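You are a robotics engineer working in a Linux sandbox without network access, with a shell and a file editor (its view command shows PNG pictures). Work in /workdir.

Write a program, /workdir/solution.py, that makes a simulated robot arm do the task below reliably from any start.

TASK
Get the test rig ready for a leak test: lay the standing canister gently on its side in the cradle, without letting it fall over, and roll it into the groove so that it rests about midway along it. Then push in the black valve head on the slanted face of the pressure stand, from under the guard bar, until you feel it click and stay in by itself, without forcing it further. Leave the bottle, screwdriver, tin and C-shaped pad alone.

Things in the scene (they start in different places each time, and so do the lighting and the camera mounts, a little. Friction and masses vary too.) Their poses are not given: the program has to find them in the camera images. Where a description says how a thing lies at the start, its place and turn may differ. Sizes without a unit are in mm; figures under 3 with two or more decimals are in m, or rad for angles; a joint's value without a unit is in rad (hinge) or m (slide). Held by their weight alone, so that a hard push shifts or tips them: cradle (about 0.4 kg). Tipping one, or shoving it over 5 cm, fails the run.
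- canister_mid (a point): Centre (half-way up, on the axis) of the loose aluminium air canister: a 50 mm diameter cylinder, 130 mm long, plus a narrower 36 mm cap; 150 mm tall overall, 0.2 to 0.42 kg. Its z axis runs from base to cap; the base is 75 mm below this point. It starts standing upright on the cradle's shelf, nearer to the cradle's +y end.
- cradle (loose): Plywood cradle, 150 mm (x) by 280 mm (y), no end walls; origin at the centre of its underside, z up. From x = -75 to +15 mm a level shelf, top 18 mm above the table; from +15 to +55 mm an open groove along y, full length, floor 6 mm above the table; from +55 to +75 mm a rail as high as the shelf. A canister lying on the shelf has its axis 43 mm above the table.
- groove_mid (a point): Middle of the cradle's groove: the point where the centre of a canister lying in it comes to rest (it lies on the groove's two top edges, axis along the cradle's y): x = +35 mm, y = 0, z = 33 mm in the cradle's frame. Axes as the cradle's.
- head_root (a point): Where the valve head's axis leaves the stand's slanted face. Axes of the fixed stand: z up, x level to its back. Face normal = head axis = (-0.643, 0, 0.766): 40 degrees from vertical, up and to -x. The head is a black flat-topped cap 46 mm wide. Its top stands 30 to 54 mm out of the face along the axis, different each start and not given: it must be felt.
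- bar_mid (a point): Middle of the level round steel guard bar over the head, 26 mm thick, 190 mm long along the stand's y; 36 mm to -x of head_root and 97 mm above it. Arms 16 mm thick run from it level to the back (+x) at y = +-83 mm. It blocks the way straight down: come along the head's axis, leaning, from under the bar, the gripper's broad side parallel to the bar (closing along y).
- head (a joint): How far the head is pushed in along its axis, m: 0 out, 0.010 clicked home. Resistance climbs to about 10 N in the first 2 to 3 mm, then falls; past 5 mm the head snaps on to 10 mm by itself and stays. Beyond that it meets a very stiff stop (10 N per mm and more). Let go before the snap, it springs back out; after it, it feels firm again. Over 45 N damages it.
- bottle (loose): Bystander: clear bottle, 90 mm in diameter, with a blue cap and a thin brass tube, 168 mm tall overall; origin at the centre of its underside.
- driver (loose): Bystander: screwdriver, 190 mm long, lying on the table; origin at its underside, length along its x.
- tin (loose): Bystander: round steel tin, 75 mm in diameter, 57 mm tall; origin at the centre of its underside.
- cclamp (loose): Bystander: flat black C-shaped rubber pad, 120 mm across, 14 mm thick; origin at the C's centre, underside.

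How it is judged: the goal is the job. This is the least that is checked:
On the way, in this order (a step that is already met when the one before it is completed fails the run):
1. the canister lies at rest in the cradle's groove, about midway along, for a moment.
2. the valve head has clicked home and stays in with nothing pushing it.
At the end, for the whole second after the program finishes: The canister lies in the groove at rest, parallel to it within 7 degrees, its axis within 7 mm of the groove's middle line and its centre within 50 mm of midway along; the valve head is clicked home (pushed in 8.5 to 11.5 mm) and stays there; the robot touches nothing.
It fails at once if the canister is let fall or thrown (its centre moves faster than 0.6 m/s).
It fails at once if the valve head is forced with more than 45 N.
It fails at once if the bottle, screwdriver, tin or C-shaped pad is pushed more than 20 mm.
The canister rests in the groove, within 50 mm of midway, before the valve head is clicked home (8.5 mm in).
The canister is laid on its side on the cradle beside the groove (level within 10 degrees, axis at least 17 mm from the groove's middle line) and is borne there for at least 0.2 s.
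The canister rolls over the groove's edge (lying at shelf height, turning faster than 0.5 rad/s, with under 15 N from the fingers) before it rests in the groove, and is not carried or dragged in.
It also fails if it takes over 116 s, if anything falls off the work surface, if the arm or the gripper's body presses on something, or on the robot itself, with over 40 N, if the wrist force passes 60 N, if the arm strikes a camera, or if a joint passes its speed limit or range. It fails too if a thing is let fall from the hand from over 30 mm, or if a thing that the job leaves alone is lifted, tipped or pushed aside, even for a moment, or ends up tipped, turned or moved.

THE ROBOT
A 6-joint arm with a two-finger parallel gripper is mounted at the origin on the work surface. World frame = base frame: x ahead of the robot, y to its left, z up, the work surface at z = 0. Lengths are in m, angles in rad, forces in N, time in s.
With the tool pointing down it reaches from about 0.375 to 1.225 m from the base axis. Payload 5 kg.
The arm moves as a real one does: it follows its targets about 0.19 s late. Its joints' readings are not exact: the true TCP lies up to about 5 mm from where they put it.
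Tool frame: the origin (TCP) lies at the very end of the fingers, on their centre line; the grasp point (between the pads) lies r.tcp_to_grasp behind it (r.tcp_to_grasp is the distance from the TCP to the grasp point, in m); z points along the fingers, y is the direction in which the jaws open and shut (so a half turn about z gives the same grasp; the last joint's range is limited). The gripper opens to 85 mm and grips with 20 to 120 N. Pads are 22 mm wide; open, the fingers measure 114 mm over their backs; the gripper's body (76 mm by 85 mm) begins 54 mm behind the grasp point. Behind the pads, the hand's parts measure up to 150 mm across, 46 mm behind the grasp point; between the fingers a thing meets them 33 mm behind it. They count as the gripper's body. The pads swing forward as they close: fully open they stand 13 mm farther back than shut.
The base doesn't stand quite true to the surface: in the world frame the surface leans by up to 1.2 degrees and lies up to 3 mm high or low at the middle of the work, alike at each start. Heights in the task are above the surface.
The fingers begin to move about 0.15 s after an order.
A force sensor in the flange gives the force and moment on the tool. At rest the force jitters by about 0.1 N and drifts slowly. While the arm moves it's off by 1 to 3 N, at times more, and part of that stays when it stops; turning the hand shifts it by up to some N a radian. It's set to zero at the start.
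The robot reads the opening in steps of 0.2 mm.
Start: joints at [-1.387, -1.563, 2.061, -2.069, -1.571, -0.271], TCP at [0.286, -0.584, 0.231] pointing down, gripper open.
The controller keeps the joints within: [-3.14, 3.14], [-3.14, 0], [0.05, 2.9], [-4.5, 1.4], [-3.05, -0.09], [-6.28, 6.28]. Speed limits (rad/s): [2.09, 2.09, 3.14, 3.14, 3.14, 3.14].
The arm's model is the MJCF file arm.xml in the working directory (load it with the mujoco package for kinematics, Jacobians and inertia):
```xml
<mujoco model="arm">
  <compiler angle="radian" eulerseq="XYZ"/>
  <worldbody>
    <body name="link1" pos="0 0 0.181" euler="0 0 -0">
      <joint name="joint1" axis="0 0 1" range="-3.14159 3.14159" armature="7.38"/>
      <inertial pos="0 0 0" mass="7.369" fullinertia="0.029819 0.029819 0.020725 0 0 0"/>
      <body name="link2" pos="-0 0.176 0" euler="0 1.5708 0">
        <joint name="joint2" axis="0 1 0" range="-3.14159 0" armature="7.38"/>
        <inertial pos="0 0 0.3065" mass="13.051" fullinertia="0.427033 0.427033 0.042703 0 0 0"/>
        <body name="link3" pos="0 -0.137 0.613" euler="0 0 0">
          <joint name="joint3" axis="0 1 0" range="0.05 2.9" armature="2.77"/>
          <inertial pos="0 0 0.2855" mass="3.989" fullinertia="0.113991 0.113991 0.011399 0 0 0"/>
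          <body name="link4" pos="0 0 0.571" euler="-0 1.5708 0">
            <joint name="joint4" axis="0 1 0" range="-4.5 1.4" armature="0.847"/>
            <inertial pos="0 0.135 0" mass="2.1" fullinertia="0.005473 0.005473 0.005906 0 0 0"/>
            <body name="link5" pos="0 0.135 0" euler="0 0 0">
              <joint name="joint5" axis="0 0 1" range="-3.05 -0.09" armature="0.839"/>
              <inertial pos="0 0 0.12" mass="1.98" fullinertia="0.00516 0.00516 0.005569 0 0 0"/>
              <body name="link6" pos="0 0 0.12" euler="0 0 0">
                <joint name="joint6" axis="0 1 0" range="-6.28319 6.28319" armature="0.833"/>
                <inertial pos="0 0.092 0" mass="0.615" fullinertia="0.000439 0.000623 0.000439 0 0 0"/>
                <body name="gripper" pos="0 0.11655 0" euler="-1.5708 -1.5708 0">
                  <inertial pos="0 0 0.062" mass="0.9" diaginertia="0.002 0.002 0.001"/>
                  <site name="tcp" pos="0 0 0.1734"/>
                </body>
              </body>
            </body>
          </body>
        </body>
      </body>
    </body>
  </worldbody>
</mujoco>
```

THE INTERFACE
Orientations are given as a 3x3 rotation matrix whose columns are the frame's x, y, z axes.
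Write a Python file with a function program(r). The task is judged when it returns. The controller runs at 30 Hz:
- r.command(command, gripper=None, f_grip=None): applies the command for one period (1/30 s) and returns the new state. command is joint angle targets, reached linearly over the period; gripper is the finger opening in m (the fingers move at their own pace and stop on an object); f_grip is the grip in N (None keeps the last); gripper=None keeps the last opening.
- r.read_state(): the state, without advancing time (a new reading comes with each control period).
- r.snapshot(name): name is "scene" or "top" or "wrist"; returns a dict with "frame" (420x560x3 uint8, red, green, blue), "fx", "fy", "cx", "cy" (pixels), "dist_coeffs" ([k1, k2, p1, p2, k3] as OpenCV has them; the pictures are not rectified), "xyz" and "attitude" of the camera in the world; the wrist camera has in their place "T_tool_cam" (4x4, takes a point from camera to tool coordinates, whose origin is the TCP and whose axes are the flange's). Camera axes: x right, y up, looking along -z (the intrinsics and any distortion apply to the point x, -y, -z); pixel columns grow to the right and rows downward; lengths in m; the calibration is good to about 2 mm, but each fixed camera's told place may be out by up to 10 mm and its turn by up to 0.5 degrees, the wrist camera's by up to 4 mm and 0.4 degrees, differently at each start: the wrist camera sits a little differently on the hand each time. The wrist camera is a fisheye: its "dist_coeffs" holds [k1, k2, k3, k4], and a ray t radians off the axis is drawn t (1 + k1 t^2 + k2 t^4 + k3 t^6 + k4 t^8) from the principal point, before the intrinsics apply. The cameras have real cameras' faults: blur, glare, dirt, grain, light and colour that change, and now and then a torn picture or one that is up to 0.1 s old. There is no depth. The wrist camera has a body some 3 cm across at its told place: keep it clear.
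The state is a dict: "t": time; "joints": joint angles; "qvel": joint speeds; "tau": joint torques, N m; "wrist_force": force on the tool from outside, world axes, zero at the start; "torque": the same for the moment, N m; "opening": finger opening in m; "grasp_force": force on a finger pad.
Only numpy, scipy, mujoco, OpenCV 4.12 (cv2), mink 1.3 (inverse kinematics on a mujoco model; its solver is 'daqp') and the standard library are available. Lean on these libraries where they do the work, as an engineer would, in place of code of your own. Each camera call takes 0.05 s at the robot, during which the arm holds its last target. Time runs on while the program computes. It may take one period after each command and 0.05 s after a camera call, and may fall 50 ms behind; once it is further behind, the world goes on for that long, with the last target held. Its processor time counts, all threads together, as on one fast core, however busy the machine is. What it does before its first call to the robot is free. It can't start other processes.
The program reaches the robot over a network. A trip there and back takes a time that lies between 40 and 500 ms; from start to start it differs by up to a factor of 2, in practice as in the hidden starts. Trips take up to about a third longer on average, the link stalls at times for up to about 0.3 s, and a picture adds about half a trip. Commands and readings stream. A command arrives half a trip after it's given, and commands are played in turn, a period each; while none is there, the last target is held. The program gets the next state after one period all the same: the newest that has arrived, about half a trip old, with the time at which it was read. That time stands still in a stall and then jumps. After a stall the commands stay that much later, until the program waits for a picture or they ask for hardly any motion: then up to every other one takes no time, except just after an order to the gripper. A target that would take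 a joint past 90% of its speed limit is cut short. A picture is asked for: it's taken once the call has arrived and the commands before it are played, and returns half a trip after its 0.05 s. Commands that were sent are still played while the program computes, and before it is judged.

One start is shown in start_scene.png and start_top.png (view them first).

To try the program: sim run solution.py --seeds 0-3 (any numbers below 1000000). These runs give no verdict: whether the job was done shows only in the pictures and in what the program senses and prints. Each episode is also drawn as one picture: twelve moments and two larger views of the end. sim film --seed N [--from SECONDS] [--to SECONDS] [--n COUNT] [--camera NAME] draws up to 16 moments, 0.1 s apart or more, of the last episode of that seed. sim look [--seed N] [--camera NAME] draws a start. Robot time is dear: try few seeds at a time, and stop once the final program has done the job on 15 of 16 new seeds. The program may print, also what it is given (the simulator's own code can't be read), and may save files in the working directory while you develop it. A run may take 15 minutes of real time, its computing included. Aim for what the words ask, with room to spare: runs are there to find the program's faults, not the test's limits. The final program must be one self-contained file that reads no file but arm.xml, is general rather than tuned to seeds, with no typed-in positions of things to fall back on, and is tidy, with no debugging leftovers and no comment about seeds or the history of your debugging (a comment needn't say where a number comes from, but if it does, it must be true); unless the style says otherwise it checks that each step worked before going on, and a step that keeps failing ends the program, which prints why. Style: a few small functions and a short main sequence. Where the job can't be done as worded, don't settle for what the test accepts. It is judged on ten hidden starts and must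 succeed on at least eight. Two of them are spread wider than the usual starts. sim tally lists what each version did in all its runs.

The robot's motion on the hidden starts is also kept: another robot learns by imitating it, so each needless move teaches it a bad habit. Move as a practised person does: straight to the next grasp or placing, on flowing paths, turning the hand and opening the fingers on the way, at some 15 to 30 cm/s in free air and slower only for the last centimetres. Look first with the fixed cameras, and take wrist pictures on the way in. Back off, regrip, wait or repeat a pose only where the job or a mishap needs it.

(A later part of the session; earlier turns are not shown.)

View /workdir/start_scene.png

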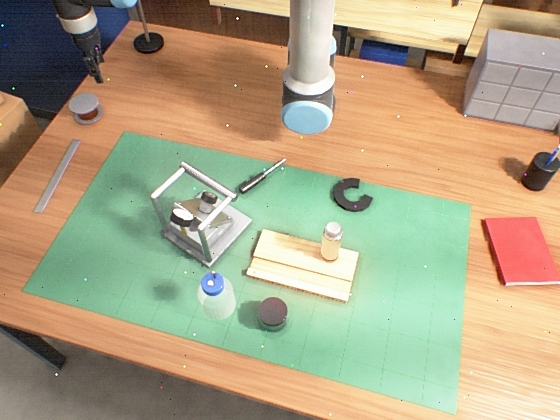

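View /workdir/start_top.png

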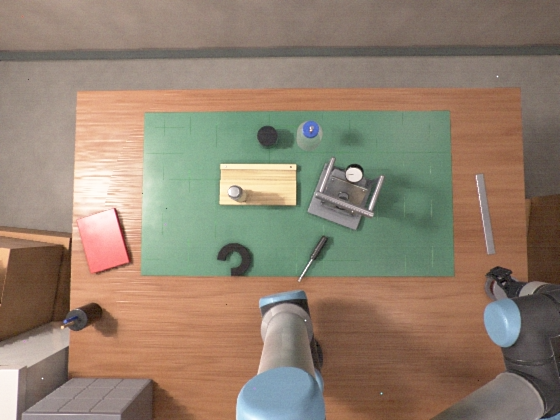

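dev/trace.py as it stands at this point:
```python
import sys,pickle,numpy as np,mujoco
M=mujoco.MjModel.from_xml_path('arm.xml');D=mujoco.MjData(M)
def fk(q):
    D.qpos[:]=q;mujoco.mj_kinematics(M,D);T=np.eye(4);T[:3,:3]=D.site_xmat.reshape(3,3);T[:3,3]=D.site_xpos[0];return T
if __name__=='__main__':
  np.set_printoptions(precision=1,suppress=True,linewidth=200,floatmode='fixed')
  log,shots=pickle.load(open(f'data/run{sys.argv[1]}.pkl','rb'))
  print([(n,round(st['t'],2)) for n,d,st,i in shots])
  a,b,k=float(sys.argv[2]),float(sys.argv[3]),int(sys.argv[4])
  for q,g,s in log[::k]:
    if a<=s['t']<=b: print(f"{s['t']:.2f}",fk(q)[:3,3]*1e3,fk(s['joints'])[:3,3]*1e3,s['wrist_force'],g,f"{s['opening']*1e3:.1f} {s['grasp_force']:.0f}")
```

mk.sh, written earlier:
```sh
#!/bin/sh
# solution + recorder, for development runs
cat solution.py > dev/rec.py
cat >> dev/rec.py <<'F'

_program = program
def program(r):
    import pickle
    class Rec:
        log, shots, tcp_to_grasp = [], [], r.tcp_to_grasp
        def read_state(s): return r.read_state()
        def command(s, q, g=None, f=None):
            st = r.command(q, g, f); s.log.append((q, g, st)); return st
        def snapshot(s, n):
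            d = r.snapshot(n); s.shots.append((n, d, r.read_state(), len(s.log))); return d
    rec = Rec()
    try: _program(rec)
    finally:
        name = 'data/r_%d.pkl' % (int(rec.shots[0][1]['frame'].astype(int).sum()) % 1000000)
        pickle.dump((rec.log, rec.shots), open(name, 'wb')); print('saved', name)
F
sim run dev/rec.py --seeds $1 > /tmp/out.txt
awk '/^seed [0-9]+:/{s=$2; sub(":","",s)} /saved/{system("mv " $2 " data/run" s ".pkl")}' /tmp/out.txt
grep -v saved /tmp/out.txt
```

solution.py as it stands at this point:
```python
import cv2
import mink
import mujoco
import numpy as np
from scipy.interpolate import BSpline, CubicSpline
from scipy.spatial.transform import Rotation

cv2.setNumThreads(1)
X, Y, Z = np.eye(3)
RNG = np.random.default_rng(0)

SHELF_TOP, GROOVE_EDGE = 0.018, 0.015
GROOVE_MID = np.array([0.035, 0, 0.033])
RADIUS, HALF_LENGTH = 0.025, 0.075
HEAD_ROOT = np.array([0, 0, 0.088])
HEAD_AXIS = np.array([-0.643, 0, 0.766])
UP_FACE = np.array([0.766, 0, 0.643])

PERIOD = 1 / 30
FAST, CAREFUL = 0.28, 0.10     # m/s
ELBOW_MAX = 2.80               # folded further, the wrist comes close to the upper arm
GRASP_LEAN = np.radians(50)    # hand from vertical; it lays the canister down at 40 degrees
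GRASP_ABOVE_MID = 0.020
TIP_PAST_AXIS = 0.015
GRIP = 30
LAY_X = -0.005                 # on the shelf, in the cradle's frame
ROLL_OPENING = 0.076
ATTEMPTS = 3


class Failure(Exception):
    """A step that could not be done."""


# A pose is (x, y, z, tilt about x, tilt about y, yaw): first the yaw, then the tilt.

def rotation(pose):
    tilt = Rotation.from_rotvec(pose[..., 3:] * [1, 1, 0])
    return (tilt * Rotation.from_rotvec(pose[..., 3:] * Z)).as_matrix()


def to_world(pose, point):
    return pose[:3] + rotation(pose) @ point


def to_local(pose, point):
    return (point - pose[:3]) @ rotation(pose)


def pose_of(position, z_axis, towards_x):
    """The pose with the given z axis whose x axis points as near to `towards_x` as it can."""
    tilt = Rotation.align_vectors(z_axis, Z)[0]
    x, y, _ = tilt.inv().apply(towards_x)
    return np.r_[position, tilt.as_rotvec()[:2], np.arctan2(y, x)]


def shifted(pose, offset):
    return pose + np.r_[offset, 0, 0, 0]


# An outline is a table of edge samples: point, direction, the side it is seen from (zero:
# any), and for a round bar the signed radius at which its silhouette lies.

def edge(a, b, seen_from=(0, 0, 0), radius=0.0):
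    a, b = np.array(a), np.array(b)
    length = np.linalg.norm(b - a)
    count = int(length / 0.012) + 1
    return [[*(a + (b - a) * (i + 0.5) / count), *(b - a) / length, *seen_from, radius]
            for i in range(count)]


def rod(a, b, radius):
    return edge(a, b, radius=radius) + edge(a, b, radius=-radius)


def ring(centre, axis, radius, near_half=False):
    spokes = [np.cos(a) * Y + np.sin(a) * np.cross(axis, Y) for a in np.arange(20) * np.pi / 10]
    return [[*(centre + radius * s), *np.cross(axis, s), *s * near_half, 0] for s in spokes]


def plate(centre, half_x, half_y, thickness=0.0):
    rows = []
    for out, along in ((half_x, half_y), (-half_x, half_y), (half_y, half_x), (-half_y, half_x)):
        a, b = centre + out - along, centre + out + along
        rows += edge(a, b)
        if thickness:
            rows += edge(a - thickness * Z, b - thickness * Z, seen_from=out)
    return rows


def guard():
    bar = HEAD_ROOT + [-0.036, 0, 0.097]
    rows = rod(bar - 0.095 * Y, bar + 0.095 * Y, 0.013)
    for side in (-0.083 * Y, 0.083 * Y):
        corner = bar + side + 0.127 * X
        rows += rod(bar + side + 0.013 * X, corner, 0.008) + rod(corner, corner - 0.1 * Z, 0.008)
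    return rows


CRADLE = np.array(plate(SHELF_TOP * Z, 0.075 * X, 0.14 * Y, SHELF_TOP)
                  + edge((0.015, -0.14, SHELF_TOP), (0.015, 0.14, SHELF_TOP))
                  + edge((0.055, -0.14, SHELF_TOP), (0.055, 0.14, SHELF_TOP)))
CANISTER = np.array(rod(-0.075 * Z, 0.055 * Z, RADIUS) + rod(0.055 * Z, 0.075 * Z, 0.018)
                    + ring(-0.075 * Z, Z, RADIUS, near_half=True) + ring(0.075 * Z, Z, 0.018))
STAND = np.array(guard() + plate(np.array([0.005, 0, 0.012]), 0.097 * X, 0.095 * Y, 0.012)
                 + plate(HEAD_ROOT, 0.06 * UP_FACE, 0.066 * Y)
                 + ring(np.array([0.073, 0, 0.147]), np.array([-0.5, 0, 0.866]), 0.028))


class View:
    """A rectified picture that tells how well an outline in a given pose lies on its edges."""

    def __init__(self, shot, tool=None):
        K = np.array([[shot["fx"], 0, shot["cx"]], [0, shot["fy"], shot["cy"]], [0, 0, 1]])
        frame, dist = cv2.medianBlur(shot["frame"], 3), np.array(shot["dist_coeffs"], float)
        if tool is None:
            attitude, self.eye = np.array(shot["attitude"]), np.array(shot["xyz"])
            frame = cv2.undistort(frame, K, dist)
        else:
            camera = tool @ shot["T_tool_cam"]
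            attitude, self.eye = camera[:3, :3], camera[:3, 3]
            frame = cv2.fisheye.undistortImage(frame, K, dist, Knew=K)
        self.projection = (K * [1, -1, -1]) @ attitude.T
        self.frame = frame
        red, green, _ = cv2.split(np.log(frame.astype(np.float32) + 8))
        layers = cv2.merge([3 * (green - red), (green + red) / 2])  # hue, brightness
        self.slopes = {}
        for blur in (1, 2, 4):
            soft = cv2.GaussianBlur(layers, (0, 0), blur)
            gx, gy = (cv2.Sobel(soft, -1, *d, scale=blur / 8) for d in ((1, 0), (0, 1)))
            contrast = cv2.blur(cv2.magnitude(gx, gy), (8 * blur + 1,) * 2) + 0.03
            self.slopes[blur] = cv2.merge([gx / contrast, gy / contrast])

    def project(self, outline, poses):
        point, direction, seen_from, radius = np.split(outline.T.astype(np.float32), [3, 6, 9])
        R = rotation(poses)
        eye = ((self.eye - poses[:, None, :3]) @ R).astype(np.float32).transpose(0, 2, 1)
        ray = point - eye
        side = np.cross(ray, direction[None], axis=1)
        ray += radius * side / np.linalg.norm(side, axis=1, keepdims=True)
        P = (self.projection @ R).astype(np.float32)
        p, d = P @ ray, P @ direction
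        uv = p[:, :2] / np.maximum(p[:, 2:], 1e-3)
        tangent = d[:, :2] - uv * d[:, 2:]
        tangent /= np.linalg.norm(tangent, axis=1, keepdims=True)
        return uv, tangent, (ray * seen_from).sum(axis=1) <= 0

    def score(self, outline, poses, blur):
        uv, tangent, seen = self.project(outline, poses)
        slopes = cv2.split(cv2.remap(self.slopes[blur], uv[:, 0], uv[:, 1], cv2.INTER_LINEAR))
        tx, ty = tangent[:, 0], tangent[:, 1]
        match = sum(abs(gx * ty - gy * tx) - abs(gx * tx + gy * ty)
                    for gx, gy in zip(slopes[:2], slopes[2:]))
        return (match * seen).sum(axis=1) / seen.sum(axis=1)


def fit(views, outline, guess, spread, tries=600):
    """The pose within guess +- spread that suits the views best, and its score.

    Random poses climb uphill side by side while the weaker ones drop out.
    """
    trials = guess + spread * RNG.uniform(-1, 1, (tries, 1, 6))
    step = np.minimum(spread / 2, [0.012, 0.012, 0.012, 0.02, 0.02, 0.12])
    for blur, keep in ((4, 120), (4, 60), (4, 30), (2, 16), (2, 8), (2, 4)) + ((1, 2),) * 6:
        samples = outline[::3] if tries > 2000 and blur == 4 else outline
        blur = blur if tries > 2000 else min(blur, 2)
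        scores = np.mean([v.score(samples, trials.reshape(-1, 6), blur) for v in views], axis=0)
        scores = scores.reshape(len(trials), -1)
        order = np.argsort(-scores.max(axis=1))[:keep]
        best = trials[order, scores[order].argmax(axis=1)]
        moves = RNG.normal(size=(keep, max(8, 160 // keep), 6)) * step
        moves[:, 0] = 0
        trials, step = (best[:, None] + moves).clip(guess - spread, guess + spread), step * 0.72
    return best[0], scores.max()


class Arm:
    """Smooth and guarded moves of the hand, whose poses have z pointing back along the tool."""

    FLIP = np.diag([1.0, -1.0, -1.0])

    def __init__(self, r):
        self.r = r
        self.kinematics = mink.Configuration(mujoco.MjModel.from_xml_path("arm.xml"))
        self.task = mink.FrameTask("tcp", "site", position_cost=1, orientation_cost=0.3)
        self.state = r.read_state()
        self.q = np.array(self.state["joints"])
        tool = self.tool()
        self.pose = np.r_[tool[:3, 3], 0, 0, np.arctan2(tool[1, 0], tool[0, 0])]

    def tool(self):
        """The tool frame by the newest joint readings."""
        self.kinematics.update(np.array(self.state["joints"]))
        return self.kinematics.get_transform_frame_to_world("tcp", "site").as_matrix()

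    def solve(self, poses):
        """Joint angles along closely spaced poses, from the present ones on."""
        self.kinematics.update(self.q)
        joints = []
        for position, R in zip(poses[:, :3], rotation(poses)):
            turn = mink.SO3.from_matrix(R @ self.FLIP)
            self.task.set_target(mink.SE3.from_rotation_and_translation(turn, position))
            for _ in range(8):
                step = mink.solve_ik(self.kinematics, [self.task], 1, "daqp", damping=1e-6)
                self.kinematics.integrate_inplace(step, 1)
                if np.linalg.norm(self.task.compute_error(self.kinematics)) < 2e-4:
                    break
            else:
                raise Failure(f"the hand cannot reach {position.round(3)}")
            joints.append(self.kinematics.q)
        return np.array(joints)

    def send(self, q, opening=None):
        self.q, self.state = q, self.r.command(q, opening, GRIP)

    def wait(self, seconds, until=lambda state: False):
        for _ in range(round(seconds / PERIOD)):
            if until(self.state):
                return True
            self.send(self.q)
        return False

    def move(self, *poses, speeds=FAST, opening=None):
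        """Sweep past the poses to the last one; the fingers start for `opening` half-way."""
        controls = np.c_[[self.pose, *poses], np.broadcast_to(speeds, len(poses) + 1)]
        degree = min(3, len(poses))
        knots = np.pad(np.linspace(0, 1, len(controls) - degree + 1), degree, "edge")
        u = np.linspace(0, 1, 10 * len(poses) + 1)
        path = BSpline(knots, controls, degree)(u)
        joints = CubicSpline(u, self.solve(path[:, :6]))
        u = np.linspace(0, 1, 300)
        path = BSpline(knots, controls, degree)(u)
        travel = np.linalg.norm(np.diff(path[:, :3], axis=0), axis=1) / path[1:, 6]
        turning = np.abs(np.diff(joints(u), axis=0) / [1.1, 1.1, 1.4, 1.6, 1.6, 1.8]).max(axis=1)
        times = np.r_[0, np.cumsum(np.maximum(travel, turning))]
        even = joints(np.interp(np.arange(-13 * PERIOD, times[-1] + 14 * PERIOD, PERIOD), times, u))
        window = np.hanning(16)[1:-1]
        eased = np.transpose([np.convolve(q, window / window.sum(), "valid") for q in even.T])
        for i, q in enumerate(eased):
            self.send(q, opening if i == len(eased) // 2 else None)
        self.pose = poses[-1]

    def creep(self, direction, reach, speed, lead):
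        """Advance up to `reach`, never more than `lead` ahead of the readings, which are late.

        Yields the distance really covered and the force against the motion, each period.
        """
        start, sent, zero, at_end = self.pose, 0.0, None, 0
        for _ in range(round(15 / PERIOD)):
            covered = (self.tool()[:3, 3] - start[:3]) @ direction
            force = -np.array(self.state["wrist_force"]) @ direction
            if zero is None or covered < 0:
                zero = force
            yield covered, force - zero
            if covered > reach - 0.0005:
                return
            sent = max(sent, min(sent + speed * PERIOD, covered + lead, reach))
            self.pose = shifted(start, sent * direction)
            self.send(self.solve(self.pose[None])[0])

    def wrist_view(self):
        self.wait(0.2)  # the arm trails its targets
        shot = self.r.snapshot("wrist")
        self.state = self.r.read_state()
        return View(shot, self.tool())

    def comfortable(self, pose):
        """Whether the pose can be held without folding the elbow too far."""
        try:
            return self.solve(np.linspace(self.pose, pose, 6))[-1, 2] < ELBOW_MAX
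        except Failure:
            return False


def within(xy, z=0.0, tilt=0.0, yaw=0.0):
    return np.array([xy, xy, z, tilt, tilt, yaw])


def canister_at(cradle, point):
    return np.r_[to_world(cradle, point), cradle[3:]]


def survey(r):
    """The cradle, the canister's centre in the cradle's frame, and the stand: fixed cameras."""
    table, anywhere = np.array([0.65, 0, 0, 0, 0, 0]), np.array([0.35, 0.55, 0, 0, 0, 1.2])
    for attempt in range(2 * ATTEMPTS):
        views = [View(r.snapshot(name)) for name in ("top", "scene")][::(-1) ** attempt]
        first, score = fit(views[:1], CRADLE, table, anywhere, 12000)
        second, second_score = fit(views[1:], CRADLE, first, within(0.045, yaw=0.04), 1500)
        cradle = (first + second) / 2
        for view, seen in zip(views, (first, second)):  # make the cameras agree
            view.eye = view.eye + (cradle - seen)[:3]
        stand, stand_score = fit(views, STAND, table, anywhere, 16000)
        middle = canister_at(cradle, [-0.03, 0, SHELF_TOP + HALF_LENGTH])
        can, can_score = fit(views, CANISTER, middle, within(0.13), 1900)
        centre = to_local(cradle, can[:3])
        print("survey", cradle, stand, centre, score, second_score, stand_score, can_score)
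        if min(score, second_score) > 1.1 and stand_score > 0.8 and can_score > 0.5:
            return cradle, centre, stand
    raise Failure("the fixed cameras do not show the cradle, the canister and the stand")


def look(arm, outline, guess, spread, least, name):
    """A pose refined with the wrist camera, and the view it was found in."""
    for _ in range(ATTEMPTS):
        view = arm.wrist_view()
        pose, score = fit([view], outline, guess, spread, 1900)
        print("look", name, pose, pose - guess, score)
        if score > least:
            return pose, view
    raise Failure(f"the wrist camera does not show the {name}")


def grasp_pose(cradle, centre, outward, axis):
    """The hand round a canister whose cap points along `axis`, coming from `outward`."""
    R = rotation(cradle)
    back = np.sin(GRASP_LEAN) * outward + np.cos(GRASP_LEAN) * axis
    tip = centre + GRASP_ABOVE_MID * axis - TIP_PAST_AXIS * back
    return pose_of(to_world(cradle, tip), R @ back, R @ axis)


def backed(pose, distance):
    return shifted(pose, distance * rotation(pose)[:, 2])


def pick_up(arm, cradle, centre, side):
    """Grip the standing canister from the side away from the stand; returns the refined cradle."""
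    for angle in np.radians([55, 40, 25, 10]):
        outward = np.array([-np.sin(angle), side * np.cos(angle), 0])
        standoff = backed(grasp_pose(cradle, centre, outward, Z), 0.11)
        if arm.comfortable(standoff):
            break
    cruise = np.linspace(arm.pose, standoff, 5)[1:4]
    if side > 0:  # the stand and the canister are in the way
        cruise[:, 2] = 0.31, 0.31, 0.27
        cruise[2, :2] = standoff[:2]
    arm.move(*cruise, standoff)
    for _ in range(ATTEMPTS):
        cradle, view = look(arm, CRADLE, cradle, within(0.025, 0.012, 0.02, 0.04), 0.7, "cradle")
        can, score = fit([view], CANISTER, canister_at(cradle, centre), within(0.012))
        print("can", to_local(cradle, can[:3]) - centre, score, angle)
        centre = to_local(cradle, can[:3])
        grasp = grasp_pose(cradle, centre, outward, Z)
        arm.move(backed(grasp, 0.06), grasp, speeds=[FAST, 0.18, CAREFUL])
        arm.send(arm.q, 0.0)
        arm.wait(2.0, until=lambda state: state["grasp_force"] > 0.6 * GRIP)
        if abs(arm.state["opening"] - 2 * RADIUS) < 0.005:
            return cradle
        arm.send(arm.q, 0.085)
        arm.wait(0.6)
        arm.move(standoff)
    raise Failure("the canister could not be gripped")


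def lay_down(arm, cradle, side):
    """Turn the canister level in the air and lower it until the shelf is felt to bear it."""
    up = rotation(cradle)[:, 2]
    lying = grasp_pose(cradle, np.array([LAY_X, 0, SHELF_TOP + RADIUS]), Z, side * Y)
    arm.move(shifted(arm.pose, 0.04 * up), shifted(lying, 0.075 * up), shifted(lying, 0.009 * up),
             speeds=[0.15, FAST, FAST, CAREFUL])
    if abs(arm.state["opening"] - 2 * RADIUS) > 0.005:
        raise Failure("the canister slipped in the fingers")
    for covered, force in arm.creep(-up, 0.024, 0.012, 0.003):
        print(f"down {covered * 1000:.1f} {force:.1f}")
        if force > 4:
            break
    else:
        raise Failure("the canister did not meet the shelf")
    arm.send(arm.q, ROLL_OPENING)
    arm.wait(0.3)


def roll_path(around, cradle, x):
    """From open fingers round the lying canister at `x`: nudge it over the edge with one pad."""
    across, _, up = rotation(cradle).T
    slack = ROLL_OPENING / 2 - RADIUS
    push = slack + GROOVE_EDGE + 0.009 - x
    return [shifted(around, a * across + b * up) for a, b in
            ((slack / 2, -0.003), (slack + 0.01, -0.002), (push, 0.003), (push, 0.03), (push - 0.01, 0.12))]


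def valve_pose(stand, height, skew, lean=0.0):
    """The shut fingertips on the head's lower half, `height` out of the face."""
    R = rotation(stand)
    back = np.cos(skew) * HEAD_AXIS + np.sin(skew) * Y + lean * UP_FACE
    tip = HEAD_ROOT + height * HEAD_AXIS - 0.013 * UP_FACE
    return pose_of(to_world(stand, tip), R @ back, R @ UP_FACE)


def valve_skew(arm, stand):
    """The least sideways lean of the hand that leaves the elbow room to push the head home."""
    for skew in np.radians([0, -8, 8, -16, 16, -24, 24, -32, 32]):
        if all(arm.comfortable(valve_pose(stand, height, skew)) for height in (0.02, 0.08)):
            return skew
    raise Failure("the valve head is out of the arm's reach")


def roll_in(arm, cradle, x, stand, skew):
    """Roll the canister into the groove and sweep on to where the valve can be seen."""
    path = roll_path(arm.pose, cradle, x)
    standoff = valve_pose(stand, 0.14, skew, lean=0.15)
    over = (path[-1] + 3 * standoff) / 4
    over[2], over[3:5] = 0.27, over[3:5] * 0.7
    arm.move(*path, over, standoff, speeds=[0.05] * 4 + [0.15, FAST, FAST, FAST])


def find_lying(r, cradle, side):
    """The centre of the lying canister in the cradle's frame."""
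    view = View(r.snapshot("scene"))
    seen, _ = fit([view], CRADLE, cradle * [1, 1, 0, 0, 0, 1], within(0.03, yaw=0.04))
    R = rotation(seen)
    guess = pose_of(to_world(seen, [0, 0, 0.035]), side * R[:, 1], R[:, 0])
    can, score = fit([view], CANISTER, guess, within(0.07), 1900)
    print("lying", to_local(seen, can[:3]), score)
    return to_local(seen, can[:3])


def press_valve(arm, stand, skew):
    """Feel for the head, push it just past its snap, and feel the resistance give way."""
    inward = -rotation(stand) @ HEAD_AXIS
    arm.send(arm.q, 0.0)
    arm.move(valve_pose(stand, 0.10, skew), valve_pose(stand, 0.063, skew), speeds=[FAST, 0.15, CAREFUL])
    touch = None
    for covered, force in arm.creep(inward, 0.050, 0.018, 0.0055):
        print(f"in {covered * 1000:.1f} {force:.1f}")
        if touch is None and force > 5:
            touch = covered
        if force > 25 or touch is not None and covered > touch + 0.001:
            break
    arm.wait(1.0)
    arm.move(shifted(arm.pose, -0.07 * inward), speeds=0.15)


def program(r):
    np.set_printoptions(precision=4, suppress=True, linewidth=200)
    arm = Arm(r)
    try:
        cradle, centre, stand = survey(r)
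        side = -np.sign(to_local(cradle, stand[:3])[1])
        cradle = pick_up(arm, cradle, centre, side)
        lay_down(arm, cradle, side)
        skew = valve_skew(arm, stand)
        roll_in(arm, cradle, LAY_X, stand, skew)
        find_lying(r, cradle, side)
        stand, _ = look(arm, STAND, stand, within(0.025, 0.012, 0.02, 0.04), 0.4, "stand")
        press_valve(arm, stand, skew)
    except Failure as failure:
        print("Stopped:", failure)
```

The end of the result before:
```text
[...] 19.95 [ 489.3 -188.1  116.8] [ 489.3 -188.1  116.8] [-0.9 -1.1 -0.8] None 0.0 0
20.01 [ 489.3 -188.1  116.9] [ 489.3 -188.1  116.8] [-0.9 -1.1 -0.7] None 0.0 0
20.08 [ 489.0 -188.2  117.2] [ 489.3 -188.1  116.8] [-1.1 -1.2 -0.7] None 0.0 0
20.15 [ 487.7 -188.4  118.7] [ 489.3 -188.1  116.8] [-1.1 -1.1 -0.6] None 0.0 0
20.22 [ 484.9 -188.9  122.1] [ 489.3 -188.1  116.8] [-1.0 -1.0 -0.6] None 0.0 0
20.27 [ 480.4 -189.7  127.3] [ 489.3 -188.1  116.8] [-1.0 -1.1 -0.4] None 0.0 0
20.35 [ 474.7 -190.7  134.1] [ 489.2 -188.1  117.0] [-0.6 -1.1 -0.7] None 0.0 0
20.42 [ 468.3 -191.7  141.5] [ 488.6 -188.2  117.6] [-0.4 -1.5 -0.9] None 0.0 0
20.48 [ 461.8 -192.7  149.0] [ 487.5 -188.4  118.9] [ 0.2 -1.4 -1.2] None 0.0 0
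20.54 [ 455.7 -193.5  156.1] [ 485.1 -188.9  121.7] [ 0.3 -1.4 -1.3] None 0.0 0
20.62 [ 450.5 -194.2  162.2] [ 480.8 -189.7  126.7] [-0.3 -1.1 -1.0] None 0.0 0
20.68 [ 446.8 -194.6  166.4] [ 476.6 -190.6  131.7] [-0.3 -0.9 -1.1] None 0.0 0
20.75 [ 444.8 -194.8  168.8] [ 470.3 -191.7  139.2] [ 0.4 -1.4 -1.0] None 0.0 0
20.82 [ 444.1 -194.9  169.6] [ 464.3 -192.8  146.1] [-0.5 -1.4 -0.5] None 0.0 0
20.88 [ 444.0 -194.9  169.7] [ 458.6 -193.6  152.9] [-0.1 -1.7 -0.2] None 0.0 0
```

```bash
cd /workdir; python dev/trace.py 17 18.5 19.4 1; python - <<'E'
import sys; sys.path[:0]=['.','dev']
import pickle,cv2,numpy as np
from trace import fk
import solution as S, tv
log,shots=pickle.load(open('data/run17.pkl','rb'))
np.set_printoptions(precision=2,suppress=True)
for q,g,s in log[::2]:
    if 10.3<s['t']<11.3 or 11.9<s['t']<13: print(round(s['t'],2),s['torque'],s['wrist_force'],round(s['grasp_force'],2))
v=S.View(shots[2][1],fk(shots[2][2]['joints'])); cr=np.array([0.5773,0.1402,0.0042,0.0009,0.0138,-0.0579])
a=tv.draw(v,[(S.CRADLE,cr),(S.CANISTER,S.canister_at(cr,[-.0457,.0523,.093]))],2,(100,0,460,420))
v=S.View(shots[4][1],fk(shots[4][2]['joints']))
b=tv.draw(v,[(S.STAND,np.array([0.5268,-0.1827,0.0067,-0.001,-0.0165,0.1523]))],2,(100,0,460,420))
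c=cv2.resize(shots[3][1]['frame'][200:300,230:370,::-1],None,fx=4,fy=4,interpolation=cv2.INTER_CUBIC); c=np.vstack([c,np.zeros((440,560,3),np.uint8)])
cv2.imwrite('/tmp/z.png',np.hstack([a,b,c]))
E
```

View /tmp/z.png

```bash
cd /workdir; sim film --seed 17 --from 11.9 --to 13.4 --n 16 --camera wrist
```

```text
[('top', 0.21), ('scene', 0.53), ('wrist', 5.71), ('scene', 15.41), ('wrist', 16.06)]
18.51 [ 485.5 -188.7  121.4] [ 482.1 -189.2  125.3] [-0.7 -1.1  0.3] None 0.0 0
18.55 [ 485.7 -188.6  121.1] [ 482.5 -189.1  124.8] [-0.7 -1.1  0.1] None 0.0 0
18.58 [ 486.1 -188.6  120.7] [ 482.8 -189.1  124.5] [-0.7 -1.3 -0.1] None 0.0 0
18.62 [ 486.4 -188.5  120.3] [ 483.1 -189.0  124.1] [-0.8 -0.9 -0.2] None 0.0 0
18.65 [ 486.7 -188.5  119.9] [ 483.4 -189.0  123.7] [-0.8 -0.9  0.1] None 0.0 0
18.68 [ 487.0 -188.5  119.6] [ 483.7 -188.9  123.4] [-0.9 -0.7  0.5] None 0.0 0
18.72 [ 487.3 -188.4  119.2] [ 484.0 -188.9  123.0] [-1.4 -0.9  0.3] None 0.0 0
18.75 [ 487.6 -188.4  118.9] [ 484.3 -188.9  122.7] [-1.3 -1.0  0.2] None 0.0 0
18.77 [ 487.9 -188.3  118.5] [ 484.5 -188.8  122.4] [-1.1 -1.0  0.0] None 0.0 0
18.82 [ 488.1 -188.3  118.3] [ 484.9 -188.8  122.0] [-4.3 -1.1  2.3] None 0.0 2
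18.85 [ 488.5 -188.2  117.9] [ 485.2 -188.8  121.7] [-6.3 -0.7  3.7] None -0.0 3
18.88 [ 488.8 -188.2  117.5] [ 485.5 -188.7  121.3] [-7.1 -0.4  4.5] None -0.0 4
18.92 [ 489.0 -188.1  117.2] [ 485.8 -188.7  121.0] [-7.5  0.2  5.0] None -0.0 4
18.95 [ 489.3 -188.1  116.8] [ 486.1 -188.7  120.6] [-7.6 -0.0  4.5] None -0.0 4
18.98 [ 489.3 -188.1  116.8] [ 486.4 -188.6  120.3] [-6.8 -0.2  4.0] None -0.0 4
19.02 [ 489.3 -188.1  116.8] [ 486.7 -188.5  119.9] [-5.8 -0.3  3.2] None -0.0 3
19.05 [ 489.3 -188.1  116.8] [ 487.0 -188.5  119.6] [-4.5 -0.5  2.5] None -0.0 2
19.07 [ 489.3 -188.1  116.8] [ 487.2 -188.4  119.3] [-3.7 -0.7  1.7] None -0.0 2
19.12 [ 489.3 -188.1  116.8] [ 487.6 -188.4  118.9] [-1.9 -0.8  0.1] None 0.0 1
19.15 [ 489.3 -188.1  116.8] [ 487.9 -188.3  118.5] [-0.5 -1.2 -0.1] None 0.0 0
19.18 [ 489.3 -188.1  116.8] [ 488.2 -188.3  118.2] [-0.6 -1.4 -0.6] None 0.0 0
19.21 [ 489.3 -188.1  116.8] [ 488.4 -188.2  117.9] [-0.5 -0.9 -0.2] None 0.0 0
19.24 [ 489.3 -188.1  116.8] [ 488.6 -188.2  117.6] [-0.6 -0.9 -0.5] None 0.0 0
19.27 [ 489.3 -188.1  116.8] [ 488.8 -188.2  117.4] [-1.1 -1.0 -0.3] None 0.0 0
19.32 [ 489.3 -188.1  116.8] [ 489.0 -188.2  117.2] [-0.9 -0.9 -0.3] None 0.0 0
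19.35 [ 489.3 -188.1  116.8] [ 489.1 -188.1  117.1] [-0.7 -0.7 -0.4] None 0.0 0
19.38 [ 489.3 -188.1  116.8] [ 489.2 -188.1  117.0] [-0.8 -1.0 -0.3] None 0.0 0
10.36 [ 2.06 -0.22 -0.15] [-0.42 -3.52 -0.52] 34.7
10.43 [ 2.07 -0.22 -0.16] [-0.3  -3.45 -0.62] 34.7
10.49 [ 2.09 -0.21 -0.16] [-0.12 -3.79 -0.98] 34.7
10.55 [ 2.09 -0.2  -0.18] [ 0.19 -4.07 -0.86] 34.7
10.62 [ 2.1  -0.21 -0.16] [-0.22 -3.59 -0.97] 34.7
10.69 [ 2.08 -0.2  -0.14] [-0.43 -3.78 -1.  ] 34.7
10.76 [ 2.06 -0.22 -0.14] [-0.05 -3.26 -0.68] 34.7
10.82 [ 2.07 -0.18 -0.16] [-0.1  -3.27 -0.93] 34.7
10.89 [ 2.08 -0.21 -0.17] [-0.55 -3.75 -0.75] 34.7
10.96 [ 2.07 -0.21 -0.16] [-0.24 -3.55 -0.53] 34.7
11.02 [ 2.08 -0.23 -0.15] [ 0.12 -3.21 -0.71] 34.7
11.09 [ 2.05 -0.21 -0.15] [ 0.32 -2.8  -0.79] 34.7
11.16 [ 0.13  0.64 -0.7 ] [-2.69 -2.53 10.57] 35.65
11.22 [-1.43  1.25 -1.13] [-5.28 -2.6  19.58] 36.3
11.29 [-3.03  1.88 -1.54] [-6.95 -2.47 28.48] 36.98
11.96 [ 1.49 -0.15 -0.17] [-0.2  -3.04  2.07] 0.0
12.03 [ 1.49 -0.17 -0.16] [-0.53 -3.67  2.16] 0.0
12.09 [ 1.49 -0.17 -0.16] [-0.22 -3.64  2.21] 0.0
12.16 [ 1.5  -0.17 -0.16] [-0.21 -3.27  2.14] 0.0
12.22 [ 1.5  -0.16 -0.15] [-0.34 -3.81  1.58] 0.0
12.29 [ 1.5  -0.19 -0.14] [-0.49 -2.89  1.57] 0.0
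12.36 [ 1.57 -0.03 -0.25] [-1.41 -3.01  1.18] 0.2
12.42 [ 1.35  0.08 -0.32] [-2.14 -3.52  2.6 ] 0.56
12.49 [ 1.31  0.15 -0.35] [-1.86 -3.2   2.49] 0.59
12.56 [ 1.32  0.13 -0.38] [-2.15 -2.71  3.21] 0.64
12.62 [ 1.33  0.14 -0.37] [-2.17 -3.36  2.75] 0.67
12.69 [ 1.35  0.11 -0.33] [-1.63 -2.97  2.45] 0.59
12.76 [ 1.37  0.03 -0.28] [-0.9  -3.29  2.36] 0.42
12.82 [ 1.52 -0.15 -0.13] [ 0.51 -3.3   0.8 ] 0.0
12.89 [ 1.51 -0.18 -0.12] [ 0.03 -3.15  1.04] 0.0
12.96 [ 1.53 -0.19 -0.13] [-0.14 -3.15  1.  ] 0.0
```

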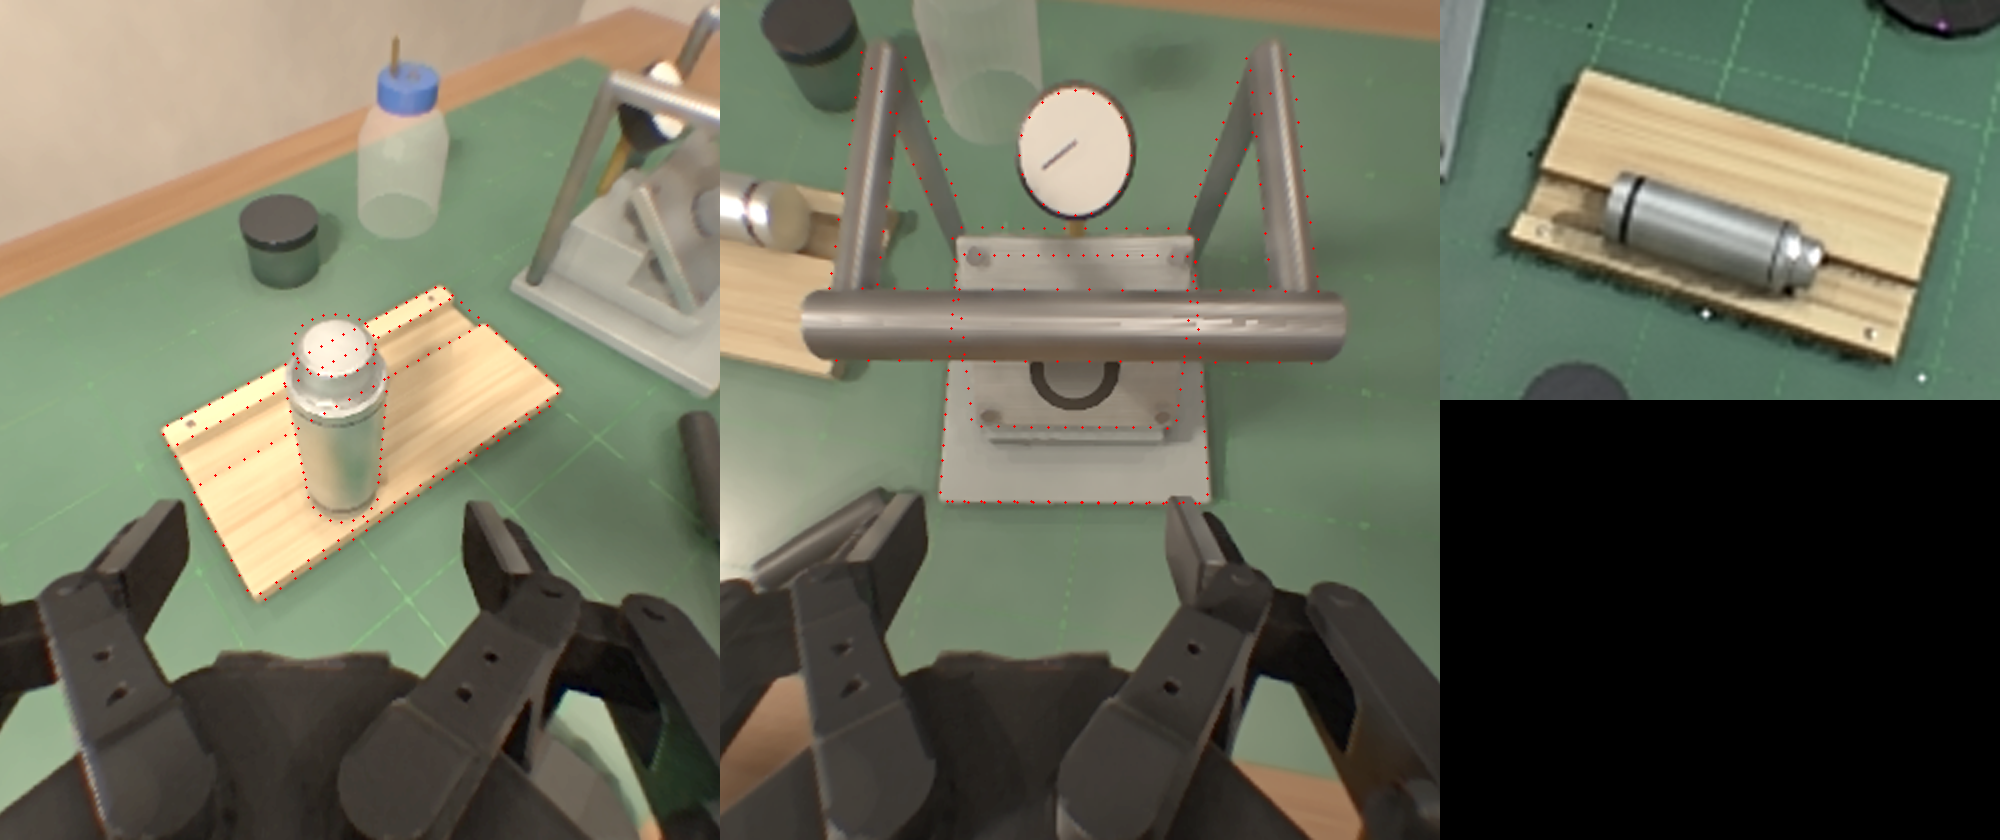

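```text
picture: /workdir/pics/part_0_17.png
```

View /workdir/pics/part_0_17.png

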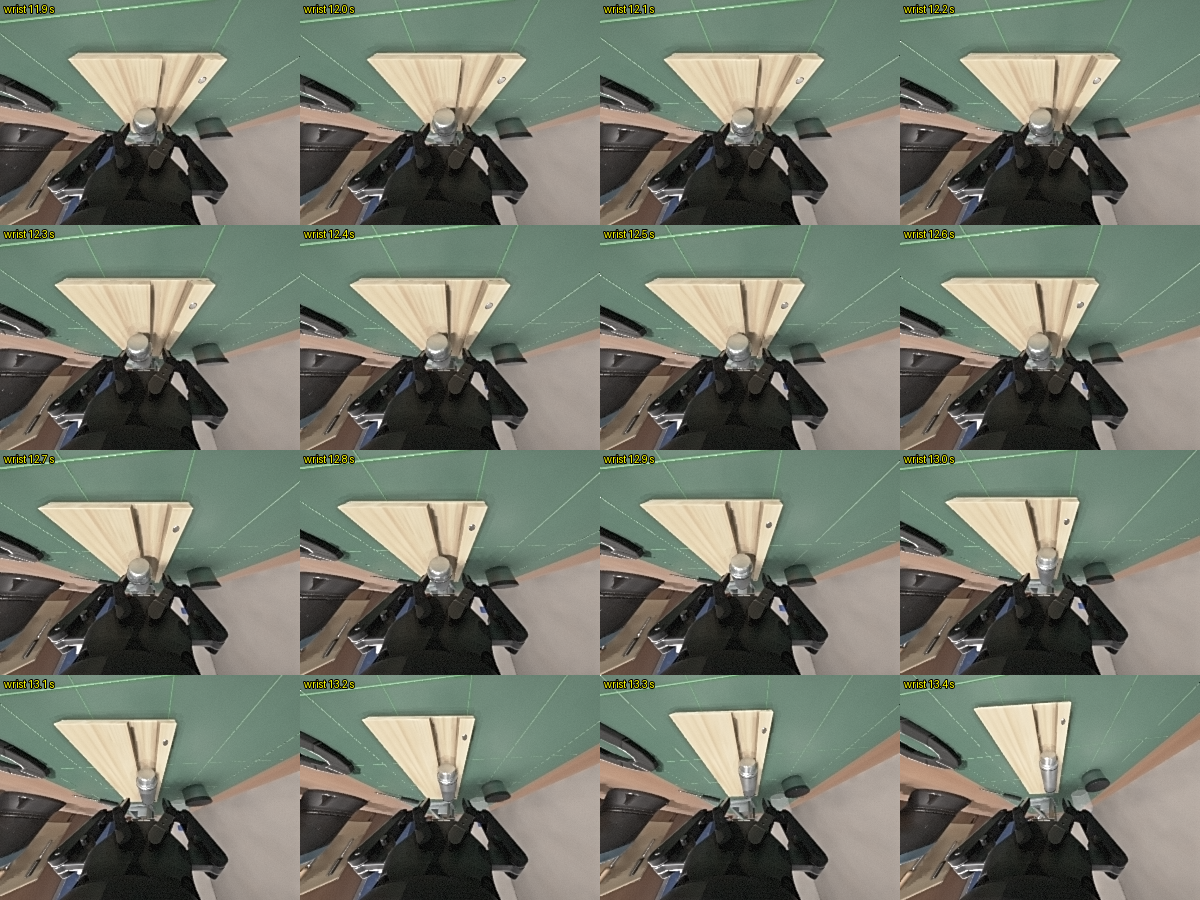

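```bash
cd /workdir; python - <<'E'
v=open('solution.py').read()
a=v.index('    def creep('); b=v.index('    def wrist_view')
v=v[:a]+'''    def force(self):
        """The outside force on the hand since the last `feel` began."""
        return np.array(self.state["wrist_force"]) - self.no_force

    def step(self, offset):
        self.pose = shifted(self.pose, offset)
        self.send(self.solve(self.pose[None])[0])

    def glide(self, position, speed):
        """A few millimetres at an even pace."""
        offset = position - self.pose[:3]
        count = int(np.linalg.norm(offset) / (speed * PERIOD)) + 1
        for _ in range(count):
            self.step(offset / count)

    def feel(self, direction, reach, lead, threshold):
        """Advance until something resists; returns where it did, or None.

        The readings are late, so the target never gets more than `lead` ahead of them.
        """
        start = self.pose[:3]
        self.no_force = np.array(self.state["wrist_force"])
        for _ in range(round(15 / PERIOD)):
            covered = (self.tool()[:3, 3] - start) @ direction
            if covered < -0.001:
                self.no_force = np.array(self.state["wrist_force"])
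            elif -self.force() @ direction > threshold:
                return start + covered * direction
            elif covered > reach:
                break
            room = covered + lead - (self.pose[:3] - start) @ direction
            self.step(np.clip(room, 0, FEEL_SPEED * PERIOD) * direction)
        return None

'''+v[b:]
v=v.replace("FAST, CAREFUL = 0.28, 0.10     # m/s","FAST, CAREFUL, FEEL_SPEED = 0.28, 0.10, 0.02  # m/s")
v=v.replace("GRIP = 30","GRIP = 25\nDIP = np.radians(6)            # of the base end, as the canister comes down")
v=v.replace("LAY_X = -0.005 ","LAY_X = -0.003 ")
a=v.index('    lying = grasp_pose'); b=v.index('def valve_pose')
v=v[:a]+'''    axis, outward = side * Y * np.cos(DIP) + Z * np.sin(DIP), Z * np.cos(DIP) - side * Y * np.sin(DIP)
    centre = np.array([LAY_X, 0, SHELF_TOP + RADIUS + HALF_LENGTH * np.sin(DIP)])
    landing = grasp_pose(cradle, centre, outward, axis)
    arm.move(shifted(arm.pose, 0.05 * up), shifted(landing, 0.07 * up), shifted(landing, 0.008 * up),
             speeds=[0.15, FAST, FAST, CAREFUL])
    if abs(arm.state["opening"] - 2 * RADIUS) > 0.005:
        raise Failure("the canister slipped in the fingers")
    touch = arm.feel(-up, 0.022, lead=0.005, threshold=2.0)
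    print("touch", touch - landing[:3], arm.state["t"])
    if touch is None:
        raise Failure("the canister did not meet the shelf")
    arm.glide(touch - (HALF_LENGTH + GRASP_ABOVE_MID - 0.01) * np.sin(DIP) * up, FEEL_SPEED)
    arm.wait(0.6)
    arm.send(arm.q, ROLL_OPENING)
    arm.wait(0.3)


def roll_path(around, cradle, x):
    """From open fingers round the lying canister at `x`: one pad strokes it forward and up."""
    across, _, up = rotation(cradle).T
    slack = ROLL_OPENING / 2 - RADIUS
    push = slack + GROOVE_EDGE + 0.008 - x
    return [shifted(around, a * across + b * up) for a, b in
            ((slack / 3, -0.008), (slack, -0.010), (push - 0.006, 0.009), (push + 0.002, 0.018),
             (push, 0.05), (push - 0.01, 0.12))]


'''+v[b:]
v=v.replace("speeds=[0.05] * 4 + [0.15, FAST, FAST, FAST]","speeds=[0.06] * 5 + [0.15, FAST, FAST, FAST]")
a=v.index('    touch = None\n    for covered'); b=v.index('def program')
v=v[:a]+'''    touch = arm.feel(inward, 0.045, lead=0.006, threshold=4.0)
    if touch is None:
        raise Failure("the valve head was not felt")
    print("head", (touch - to_world(stand, HEAD_ROOT)) @ -inward, arm.state["t"], skew)
    arm.glide(touch + 0.007 * inward, FEEL_SPEED)
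    print(arm.wait(1.5, until=lambda state: -arm.force() @ inward < 1.5))
    arm.move(shifted(arm.pose, -0.07 * inward), speeds=0.15)


'''+v[b:]
open('solution.py','w').write(v)
E
dev/mk.sh 1
```

```text
seed 1: ran (20.92 s, 1.43 s of it while the program computed)
  peaks (forces smoothed over 0.04 s; joint_speed as a share of its limit): {'wrist_N': 8.22, 'joint_speed': 0.57}
  printed:
    survey [ 0.5608 -0.1039  0.      0.      0.      0.1823] [ 0.5665  0.2291  0.      0.      0.     -0.4217] [-0.0415  0.0876  0.093 ] 2.2632972999855325 1.8855544756043632 1.098284900756789 0.9694348870131073
    look cradle [ 0.5596 -0.118   0.0044 -0.0136  0.0076  0.1832] [-0.0011 -0.0141  0.0044 -0.0136  0.0076  0.0009] 1.4475158273357234
    can [-0.0046 -0.0002 -0.    ] 1.0739951393821023 0.9599310885968813
    touch [0.     0.     0.0024] 9.625
    lying [-0.0335 -0.0552  0.035 ] 0.9696829659598214
    look stand [ 0.5685  0.2262 -0.0017 -0.0048 -0.0081 -0.413 ] [ 0.002  -0.0029 -0.0017 -0.0048 -0.0081  0.0087] 1.2131905555725098
    head 0.051769299900367015 18.1167 0.0
    True
seed 1 drawn, picture: /workdir/pics/film_21_1.png
1 run
```

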